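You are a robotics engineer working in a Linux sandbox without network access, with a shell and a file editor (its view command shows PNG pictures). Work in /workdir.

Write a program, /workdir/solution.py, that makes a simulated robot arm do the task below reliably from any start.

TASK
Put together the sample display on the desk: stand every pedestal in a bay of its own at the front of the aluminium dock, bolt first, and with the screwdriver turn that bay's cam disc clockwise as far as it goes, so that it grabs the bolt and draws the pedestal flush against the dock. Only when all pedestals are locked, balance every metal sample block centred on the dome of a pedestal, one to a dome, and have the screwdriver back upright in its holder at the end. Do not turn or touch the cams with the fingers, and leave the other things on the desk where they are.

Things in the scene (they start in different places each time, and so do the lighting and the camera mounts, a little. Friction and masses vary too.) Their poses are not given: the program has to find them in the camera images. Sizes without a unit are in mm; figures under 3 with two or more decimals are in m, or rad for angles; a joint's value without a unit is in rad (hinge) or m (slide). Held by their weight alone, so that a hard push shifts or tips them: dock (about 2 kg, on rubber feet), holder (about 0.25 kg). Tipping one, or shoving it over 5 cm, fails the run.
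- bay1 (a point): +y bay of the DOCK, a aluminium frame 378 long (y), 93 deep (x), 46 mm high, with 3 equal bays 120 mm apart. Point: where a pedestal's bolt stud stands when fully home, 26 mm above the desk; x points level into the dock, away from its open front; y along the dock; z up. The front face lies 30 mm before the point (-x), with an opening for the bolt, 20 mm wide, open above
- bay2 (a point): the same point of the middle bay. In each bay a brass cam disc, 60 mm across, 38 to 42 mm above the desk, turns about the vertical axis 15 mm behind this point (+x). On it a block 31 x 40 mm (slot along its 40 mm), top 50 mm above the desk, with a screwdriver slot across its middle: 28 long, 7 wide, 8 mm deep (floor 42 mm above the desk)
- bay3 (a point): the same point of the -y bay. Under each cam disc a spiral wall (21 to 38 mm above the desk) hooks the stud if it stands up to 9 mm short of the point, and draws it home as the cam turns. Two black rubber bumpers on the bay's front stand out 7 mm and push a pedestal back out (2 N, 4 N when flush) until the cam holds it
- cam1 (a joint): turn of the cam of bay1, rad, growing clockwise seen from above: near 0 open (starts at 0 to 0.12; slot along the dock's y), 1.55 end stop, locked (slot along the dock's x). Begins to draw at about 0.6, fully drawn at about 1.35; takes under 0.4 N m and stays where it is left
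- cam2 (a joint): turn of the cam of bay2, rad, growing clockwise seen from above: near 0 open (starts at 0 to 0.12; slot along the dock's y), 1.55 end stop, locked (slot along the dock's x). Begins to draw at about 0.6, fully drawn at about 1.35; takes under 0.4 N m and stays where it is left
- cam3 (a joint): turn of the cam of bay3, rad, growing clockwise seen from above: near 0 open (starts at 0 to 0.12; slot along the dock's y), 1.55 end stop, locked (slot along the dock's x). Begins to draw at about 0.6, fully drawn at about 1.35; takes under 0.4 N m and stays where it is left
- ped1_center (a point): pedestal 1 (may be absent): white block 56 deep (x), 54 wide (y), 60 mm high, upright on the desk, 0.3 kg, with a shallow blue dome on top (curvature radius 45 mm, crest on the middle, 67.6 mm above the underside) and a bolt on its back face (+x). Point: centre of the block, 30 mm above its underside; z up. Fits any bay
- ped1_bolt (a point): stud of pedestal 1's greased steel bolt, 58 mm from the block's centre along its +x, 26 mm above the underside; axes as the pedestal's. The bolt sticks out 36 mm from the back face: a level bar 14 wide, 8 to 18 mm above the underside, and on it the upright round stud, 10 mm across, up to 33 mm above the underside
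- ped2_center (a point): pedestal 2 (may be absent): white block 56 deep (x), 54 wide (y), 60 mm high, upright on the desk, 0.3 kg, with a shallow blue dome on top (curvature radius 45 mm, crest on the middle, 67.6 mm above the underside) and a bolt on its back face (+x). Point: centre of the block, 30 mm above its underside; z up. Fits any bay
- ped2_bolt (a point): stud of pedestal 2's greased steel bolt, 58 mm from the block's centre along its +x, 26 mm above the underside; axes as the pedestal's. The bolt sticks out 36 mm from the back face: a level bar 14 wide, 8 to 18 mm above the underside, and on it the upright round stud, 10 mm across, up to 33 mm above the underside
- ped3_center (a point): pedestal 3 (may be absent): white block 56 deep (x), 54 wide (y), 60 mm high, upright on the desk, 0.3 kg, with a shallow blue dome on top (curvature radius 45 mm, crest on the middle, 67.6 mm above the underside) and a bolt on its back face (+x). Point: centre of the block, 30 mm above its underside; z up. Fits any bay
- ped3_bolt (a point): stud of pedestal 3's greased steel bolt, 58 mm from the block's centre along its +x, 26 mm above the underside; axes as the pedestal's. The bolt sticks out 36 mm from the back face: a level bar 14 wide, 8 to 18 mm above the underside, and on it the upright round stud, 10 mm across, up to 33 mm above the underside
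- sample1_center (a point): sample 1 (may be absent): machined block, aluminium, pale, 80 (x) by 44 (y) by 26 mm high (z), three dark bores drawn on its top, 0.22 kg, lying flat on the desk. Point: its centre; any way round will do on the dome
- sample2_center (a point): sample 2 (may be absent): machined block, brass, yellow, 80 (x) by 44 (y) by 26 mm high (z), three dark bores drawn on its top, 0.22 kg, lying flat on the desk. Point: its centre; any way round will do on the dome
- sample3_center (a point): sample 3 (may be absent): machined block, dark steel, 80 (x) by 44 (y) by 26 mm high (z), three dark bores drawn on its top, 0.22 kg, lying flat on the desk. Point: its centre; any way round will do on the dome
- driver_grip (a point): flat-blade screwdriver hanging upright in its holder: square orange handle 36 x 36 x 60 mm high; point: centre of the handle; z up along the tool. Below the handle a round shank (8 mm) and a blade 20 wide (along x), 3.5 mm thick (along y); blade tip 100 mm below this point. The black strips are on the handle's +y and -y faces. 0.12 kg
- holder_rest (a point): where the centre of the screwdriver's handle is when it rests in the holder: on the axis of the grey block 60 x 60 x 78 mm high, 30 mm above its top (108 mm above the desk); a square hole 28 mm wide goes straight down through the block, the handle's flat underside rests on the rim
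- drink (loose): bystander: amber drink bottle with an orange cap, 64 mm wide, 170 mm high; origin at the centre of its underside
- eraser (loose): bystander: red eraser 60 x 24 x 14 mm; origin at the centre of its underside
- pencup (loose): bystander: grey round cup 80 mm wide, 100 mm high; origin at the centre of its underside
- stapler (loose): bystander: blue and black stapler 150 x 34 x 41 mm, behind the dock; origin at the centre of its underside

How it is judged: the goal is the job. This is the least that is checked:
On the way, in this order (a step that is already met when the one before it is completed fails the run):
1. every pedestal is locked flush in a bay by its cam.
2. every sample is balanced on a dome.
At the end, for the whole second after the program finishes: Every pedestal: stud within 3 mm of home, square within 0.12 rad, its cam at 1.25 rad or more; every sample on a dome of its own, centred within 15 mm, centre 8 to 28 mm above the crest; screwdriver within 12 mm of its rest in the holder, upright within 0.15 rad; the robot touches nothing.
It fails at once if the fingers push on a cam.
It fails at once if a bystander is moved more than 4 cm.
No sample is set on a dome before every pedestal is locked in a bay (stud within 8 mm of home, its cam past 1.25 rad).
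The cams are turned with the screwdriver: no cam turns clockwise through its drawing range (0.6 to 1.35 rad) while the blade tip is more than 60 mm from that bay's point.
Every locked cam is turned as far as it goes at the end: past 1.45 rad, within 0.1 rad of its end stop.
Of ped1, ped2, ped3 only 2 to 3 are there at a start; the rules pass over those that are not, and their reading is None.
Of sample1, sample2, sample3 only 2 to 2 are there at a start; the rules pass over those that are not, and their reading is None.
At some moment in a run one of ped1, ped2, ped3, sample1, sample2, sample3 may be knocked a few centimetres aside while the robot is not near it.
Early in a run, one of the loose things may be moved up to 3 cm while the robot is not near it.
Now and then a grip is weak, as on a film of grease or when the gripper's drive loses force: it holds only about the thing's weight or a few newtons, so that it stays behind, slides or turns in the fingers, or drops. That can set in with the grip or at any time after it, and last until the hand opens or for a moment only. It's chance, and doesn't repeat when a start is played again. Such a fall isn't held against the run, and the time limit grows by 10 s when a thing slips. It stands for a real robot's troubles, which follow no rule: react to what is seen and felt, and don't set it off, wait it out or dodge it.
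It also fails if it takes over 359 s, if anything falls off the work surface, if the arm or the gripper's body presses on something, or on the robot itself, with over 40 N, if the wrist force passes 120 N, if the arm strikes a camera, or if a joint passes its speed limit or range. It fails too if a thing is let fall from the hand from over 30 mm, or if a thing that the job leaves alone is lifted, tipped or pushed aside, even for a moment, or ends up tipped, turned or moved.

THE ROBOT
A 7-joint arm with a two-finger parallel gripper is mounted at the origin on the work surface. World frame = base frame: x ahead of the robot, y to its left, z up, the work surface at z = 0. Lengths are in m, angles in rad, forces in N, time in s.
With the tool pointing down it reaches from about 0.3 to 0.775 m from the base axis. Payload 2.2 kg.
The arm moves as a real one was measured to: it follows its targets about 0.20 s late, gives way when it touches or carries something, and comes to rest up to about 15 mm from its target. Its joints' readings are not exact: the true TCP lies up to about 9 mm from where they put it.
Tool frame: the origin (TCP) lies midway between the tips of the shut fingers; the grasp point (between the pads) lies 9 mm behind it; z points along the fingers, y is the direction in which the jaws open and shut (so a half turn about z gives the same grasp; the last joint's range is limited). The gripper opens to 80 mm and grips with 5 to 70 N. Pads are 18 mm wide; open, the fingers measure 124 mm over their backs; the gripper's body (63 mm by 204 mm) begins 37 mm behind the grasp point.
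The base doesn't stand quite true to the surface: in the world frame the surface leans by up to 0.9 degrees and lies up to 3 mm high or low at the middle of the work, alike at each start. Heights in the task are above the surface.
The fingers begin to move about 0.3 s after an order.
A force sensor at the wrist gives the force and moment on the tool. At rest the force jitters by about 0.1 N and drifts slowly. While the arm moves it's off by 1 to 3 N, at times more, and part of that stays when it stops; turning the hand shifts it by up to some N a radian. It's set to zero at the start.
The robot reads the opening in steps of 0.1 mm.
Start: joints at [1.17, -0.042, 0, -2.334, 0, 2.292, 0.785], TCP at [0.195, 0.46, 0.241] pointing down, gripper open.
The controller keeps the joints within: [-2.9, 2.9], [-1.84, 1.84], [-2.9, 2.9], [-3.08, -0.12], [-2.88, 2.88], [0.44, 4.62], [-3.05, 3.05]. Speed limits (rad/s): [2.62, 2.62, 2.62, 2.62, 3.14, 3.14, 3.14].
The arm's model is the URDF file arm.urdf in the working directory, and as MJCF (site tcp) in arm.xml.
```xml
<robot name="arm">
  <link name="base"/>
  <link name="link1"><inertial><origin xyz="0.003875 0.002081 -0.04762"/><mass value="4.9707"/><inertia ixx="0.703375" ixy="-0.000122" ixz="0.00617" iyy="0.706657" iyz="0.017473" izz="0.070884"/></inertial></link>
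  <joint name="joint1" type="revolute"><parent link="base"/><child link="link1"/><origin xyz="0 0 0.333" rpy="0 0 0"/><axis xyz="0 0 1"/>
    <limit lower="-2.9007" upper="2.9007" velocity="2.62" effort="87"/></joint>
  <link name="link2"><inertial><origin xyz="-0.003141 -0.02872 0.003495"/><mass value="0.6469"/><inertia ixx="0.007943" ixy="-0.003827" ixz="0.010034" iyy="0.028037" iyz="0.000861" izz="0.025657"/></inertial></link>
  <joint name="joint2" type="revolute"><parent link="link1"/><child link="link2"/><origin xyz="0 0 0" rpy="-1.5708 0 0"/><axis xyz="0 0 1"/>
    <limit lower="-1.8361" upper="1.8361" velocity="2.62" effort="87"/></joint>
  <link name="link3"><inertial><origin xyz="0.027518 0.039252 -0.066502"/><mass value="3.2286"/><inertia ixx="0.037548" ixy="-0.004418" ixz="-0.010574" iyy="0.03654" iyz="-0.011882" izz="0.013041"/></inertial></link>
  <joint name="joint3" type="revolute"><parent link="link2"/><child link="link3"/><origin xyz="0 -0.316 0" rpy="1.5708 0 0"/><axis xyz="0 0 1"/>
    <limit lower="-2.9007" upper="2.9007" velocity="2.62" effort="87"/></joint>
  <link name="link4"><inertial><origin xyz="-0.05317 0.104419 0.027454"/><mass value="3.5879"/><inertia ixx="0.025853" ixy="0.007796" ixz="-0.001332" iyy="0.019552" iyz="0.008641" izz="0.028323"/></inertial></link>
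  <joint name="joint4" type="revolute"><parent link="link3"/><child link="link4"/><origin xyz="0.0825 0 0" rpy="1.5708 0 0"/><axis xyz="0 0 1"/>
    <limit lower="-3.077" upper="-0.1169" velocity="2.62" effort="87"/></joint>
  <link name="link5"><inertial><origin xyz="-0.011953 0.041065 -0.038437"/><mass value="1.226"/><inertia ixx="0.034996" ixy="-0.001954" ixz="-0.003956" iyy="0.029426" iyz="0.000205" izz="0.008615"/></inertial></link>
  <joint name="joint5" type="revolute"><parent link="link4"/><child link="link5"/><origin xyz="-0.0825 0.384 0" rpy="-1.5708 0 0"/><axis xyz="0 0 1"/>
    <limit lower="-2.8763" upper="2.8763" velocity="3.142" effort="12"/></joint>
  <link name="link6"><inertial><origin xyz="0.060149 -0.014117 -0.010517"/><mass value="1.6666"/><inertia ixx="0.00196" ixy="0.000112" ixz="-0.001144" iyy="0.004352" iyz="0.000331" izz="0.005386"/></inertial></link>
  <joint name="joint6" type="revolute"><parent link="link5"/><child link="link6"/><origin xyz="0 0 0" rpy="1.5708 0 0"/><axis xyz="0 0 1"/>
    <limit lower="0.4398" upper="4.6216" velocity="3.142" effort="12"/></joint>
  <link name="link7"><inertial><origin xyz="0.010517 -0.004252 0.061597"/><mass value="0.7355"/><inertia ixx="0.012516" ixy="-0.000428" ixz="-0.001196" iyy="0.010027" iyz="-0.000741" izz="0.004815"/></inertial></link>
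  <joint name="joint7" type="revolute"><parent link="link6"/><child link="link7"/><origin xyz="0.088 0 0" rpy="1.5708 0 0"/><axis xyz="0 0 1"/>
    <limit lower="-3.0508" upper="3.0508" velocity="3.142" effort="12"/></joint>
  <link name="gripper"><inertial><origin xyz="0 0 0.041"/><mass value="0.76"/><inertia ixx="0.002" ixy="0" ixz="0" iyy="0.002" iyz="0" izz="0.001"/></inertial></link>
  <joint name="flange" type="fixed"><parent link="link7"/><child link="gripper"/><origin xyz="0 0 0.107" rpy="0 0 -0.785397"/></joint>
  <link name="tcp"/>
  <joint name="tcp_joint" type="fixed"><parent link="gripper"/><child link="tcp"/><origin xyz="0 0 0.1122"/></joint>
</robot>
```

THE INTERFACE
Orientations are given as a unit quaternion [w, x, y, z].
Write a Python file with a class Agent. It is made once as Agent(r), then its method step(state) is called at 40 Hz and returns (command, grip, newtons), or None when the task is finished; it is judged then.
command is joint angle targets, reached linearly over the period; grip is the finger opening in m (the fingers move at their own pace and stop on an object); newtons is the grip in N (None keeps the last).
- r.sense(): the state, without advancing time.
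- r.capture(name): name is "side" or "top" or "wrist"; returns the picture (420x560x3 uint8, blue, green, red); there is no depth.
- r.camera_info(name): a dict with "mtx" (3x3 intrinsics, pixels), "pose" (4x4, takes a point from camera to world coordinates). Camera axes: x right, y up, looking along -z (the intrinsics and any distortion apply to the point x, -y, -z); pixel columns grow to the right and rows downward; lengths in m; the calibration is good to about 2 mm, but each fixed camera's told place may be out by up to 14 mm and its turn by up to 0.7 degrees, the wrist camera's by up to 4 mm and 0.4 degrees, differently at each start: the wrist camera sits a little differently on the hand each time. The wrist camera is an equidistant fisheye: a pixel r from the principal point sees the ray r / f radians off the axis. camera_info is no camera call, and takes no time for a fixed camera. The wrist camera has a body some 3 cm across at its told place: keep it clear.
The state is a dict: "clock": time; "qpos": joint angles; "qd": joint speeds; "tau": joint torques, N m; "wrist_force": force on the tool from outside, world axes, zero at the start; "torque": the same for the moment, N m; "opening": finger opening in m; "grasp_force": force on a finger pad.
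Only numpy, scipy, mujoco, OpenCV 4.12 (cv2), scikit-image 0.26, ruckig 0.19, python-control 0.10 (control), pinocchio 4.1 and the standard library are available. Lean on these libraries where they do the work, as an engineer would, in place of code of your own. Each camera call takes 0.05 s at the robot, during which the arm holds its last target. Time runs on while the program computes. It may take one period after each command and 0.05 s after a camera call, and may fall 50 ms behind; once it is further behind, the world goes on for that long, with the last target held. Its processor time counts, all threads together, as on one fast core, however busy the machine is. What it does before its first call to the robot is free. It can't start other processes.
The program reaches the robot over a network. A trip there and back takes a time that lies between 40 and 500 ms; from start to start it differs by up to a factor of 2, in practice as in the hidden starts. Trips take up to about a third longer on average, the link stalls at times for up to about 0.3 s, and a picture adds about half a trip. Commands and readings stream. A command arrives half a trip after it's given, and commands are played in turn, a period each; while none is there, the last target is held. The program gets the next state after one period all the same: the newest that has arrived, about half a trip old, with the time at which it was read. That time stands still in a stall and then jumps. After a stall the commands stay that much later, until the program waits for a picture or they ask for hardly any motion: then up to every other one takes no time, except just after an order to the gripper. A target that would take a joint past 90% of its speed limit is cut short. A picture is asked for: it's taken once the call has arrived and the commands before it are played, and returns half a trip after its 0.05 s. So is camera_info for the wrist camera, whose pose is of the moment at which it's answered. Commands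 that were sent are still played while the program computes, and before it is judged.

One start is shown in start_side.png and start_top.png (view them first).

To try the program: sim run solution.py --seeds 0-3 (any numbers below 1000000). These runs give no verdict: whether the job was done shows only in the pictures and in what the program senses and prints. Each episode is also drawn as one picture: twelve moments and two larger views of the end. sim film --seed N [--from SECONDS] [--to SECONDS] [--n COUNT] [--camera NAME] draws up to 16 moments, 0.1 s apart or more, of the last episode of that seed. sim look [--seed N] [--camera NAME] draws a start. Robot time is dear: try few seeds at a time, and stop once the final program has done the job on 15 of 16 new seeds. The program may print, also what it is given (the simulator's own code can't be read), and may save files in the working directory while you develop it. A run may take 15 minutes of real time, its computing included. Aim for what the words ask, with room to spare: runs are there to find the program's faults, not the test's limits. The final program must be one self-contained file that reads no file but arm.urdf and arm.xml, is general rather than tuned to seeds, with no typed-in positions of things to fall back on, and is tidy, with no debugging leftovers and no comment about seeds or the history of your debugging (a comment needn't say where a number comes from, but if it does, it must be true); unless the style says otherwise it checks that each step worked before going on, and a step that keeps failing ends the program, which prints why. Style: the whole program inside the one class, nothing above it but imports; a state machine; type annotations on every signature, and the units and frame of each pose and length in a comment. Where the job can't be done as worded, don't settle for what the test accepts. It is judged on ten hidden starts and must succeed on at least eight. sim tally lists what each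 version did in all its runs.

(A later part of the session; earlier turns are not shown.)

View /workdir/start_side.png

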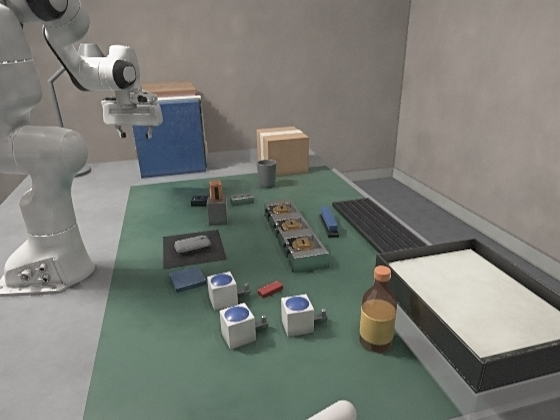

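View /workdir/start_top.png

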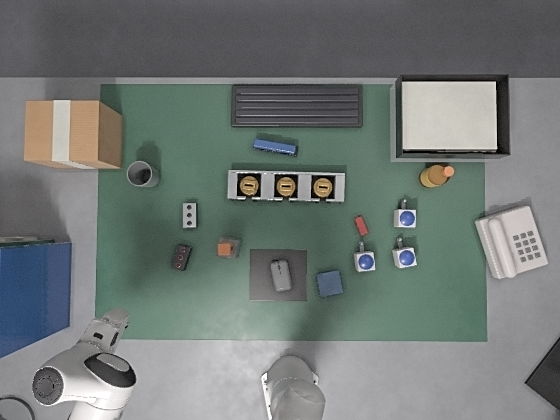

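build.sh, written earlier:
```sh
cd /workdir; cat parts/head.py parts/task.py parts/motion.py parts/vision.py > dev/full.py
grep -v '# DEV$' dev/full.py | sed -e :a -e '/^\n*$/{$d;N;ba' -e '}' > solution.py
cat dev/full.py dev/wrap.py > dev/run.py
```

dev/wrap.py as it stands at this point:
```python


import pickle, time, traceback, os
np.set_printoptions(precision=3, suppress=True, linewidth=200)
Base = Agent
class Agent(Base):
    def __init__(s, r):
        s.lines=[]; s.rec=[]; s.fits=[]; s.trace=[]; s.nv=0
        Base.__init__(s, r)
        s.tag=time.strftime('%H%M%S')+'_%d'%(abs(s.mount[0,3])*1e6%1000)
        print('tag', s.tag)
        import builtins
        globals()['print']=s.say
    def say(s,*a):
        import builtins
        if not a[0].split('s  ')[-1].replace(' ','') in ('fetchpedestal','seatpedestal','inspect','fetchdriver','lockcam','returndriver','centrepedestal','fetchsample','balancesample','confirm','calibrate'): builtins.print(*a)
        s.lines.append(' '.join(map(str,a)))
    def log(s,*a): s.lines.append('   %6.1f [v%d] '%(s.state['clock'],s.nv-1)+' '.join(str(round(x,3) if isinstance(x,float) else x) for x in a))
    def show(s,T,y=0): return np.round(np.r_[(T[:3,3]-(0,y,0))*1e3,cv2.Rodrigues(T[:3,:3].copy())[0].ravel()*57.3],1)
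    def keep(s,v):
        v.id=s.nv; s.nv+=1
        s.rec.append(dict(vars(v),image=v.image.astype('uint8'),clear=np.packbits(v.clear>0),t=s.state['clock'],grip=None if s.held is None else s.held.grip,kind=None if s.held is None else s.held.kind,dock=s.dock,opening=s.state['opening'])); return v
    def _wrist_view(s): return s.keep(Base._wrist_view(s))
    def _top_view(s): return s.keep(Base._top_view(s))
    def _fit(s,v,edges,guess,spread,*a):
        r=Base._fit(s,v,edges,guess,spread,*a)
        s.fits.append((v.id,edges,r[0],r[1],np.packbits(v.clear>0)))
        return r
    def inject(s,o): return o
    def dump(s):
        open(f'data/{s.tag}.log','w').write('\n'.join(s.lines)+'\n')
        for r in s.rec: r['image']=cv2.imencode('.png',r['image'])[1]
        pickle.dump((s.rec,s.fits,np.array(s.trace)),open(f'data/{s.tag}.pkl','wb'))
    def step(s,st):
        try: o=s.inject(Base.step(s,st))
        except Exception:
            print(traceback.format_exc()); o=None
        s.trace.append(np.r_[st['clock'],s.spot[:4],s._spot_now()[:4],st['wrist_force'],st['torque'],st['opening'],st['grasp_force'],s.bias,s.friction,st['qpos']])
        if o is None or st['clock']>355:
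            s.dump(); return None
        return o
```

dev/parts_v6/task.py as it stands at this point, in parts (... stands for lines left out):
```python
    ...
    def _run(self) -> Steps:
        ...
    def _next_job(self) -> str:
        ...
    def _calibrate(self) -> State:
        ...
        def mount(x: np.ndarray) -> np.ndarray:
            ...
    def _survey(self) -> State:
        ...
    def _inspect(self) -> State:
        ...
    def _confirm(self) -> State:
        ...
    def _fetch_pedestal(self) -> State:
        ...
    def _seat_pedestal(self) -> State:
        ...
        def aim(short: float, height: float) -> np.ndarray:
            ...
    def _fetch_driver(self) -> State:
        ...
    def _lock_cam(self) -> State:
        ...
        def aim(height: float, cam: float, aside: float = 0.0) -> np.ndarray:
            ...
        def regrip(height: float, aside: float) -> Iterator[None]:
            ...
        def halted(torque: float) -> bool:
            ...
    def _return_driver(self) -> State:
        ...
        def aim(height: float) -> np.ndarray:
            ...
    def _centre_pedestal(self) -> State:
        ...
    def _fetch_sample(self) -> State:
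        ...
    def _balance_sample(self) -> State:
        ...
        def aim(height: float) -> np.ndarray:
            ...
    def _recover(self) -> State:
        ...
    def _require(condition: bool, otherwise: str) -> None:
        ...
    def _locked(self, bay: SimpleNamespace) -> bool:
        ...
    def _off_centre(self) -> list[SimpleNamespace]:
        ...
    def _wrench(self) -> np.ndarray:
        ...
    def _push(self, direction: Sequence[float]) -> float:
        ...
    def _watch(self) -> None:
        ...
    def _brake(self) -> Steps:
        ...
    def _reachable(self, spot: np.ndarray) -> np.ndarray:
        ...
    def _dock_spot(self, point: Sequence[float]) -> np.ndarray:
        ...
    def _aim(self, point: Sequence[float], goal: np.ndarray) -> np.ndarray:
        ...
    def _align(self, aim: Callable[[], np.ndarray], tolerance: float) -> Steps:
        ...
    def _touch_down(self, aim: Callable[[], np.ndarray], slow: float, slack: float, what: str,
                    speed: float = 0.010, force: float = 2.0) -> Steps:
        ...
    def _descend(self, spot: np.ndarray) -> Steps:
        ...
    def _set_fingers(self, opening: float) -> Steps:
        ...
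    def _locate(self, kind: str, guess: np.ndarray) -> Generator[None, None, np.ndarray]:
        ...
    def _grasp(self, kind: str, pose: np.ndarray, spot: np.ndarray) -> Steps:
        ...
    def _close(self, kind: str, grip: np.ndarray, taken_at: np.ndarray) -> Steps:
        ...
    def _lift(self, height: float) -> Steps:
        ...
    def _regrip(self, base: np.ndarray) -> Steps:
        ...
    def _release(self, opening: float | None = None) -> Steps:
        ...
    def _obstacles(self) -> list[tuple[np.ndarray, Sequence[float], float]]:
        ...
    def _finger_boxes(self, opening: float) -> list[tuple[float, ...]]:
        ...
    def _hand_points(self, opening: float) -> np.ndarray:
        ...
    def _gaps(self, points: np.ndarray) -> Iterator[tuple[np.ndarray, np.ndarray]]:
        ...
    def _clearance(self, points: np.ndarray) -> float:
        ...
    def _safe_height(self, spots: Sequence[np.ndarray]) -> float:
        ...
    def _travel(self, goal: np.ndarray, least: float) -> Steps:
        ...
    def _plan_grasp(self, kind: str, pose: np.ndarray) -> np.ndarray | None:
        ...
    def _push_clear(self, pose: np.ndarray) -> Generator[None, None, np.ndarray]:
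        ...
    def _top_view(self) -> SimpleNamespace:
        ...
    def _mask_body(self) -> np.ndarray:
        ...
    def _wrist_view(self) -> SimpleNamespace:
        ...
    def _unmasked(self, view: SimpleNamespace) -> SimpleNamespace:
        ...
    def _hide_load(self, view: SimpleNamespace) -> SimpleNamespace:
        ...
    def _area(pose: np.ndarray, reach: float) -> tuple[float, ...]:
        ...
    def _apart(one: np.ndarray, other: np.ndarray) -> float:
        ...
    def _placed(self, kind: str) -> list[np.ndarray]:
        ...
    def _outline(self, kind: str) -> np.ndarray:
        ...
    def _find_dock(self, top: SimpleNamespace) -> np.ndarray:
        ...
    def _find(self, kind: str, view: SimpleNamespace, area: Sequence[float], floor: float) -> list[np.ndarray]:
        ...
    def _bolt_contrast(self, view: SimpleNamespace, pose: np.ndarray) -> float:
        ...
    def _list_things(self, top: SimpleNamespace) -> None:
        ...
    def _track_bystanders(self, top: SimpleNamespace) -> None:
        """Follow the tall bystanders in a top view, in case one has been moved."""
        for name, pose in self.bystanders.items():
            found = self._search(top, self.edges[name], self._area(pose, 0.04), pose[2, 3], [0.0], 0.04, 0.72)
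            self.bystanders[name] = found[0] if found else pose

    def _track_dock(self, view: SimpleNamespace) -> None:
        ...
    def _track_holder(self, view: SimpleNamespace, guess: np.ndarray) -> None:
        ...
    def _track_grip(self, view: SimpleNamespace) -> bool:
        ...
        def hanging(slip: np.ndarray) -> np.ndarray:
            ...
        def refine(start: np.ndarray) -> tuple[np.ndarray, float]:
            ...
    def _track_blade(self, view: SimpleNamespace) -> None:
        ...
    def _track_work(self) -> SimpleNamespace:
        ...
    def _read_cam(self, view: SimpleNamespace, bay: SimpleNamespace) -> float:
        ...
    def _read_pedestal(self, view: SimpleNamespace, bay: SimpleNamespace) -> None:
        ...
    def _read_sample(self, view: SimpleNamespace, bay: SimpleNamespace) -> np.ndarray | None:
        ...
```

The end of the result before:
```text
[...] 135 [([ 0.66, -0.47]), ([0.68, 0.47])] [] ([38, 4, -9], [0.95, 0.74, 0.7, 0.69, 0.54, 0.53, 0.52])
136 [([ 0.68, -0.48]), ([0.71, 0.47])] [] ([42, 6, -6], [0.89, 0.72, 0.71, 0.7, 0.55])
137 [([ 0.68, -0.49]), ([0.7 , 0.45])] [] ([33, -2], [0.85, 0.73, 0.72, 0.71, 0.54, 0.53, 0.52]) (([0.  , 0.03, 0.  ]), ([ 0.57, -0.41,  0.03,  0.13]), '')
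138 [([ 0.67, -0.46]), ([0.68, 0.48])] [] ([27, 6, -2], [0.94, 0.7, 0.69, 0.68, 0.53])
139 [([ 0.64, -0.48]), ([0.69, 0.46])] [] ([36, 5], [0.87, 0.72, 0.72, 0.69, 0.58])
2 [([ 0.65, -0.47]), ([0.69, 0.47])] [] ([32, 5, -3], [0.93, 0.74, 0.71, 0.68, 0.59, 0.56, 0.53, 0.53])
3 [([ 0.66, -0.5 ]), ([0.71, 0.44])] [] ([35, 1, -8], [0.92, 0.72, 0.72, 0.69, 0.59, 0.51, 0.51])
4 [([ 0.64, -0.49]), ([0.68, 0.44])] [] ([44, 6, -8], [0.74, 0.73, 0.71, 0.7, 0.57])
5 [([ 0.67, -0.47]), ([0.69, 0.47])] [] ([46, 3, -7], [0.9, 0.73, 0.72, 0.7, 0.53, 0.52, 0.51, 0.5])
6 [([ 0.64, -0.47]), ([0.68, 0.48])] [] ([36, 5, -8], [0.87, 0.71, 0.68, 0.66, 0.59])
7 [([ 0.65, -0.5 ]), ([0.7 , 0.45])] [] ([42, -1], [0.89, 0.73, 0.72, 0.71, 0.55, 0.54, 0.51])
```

```bash
cd /workdir; sed -i 's/pose\[2, 3\], \[0.0\], 0.04, 0.72)/pose[2, 3], [0.0], 0.04, 0.6)/' parts/task.py; python - <<'EOF'
exec(open('dev/ed.py').read())
sub('dev/wrap.py',[("'confirm','calibrate')","'confirm','calibrate','opencamx')")])
EOF
sh build.sh; sim run --help | head -20; sim run dev/run.py --seeds 106,130,102
```

```text
usage: sim run [-h] [--seeds SEEDS] [--film] program

positional arguments:
  program

options:
  -h, --help     show this help message and exit
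  --seeds SEEDS
  --film
seed 106: ran (205.27 s, 8.48 s of it while the program computed)
  peaks (forces smoothed over 0.04 s; joint_speed as a share of its limit): {'wrist_N': 6.37, 'joint_speed': 0.6}
  printed:
    tag 082314_440
      14.3 s  moving the pedestal to where the hand has room
     171.1 s  moving the sample to where the hand has room
     203.1 s  bay 2: stud 0.3 mm from home, cam 1.54 rad, sample 2.0 mm off
     203.1 s  bay 3: stud 1.1 mm from home, cam 1.54 rad, sample 0.7 mm off
     203.1 s  done
seed 130: ran (224.89 s, 11.07 s of it while the program computed)
  peaks (forces smoothed over 0.04 s; joint_speed as a share of its limit): {'wrist_N': 5.79, 'joint_speed': 0.66}
  printed:
    tag 082313_433
      35.8 s  moving the pedestal to where the hand has room
      67.8 s  survey
     188.9 s  moving the sample to where the hand has room
     212.9 s  the sample has slipped in the fingers
     222.6 s  bay 2: stud 0.6 mm from home, cam 1.55 rad, sample 1.6 mm off
     222.6 s  bay 3: stud 1.0 mm from home, cam 1.54 rad, sample 2.2 mm off
     222.6 s  done
seed 102: ran (219.41 s, 8.43 s of it while the program computed)
  peaks (forces smoothed over 0.04 s; joint_speed as a share of its limit): {'wrist_N': 9.17, 'joint_speed': 0.67}
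  printed:
    tag 082314_424
     217.0 s  bay 1: stud 0.3 mm from home, cam 1.55 rad, sample none
     217.0 s  bay 2: stud 0.8 mm from home, cam 1.55 rad, sample 1.6 mm off
     217.0 s  bay 3: stud 0.3 mm from home, cam 1.54 rad, sample 1.7 mm off
     217.0 s  done
seed 102 drawn, picture: /workdir/pics/film_18_102.png
seed 106 drawn, picture: /workdir/pics/film_18_106.png
seed 130 drawn, picture: /workdir/pics/film_18_130.png
3 run
```

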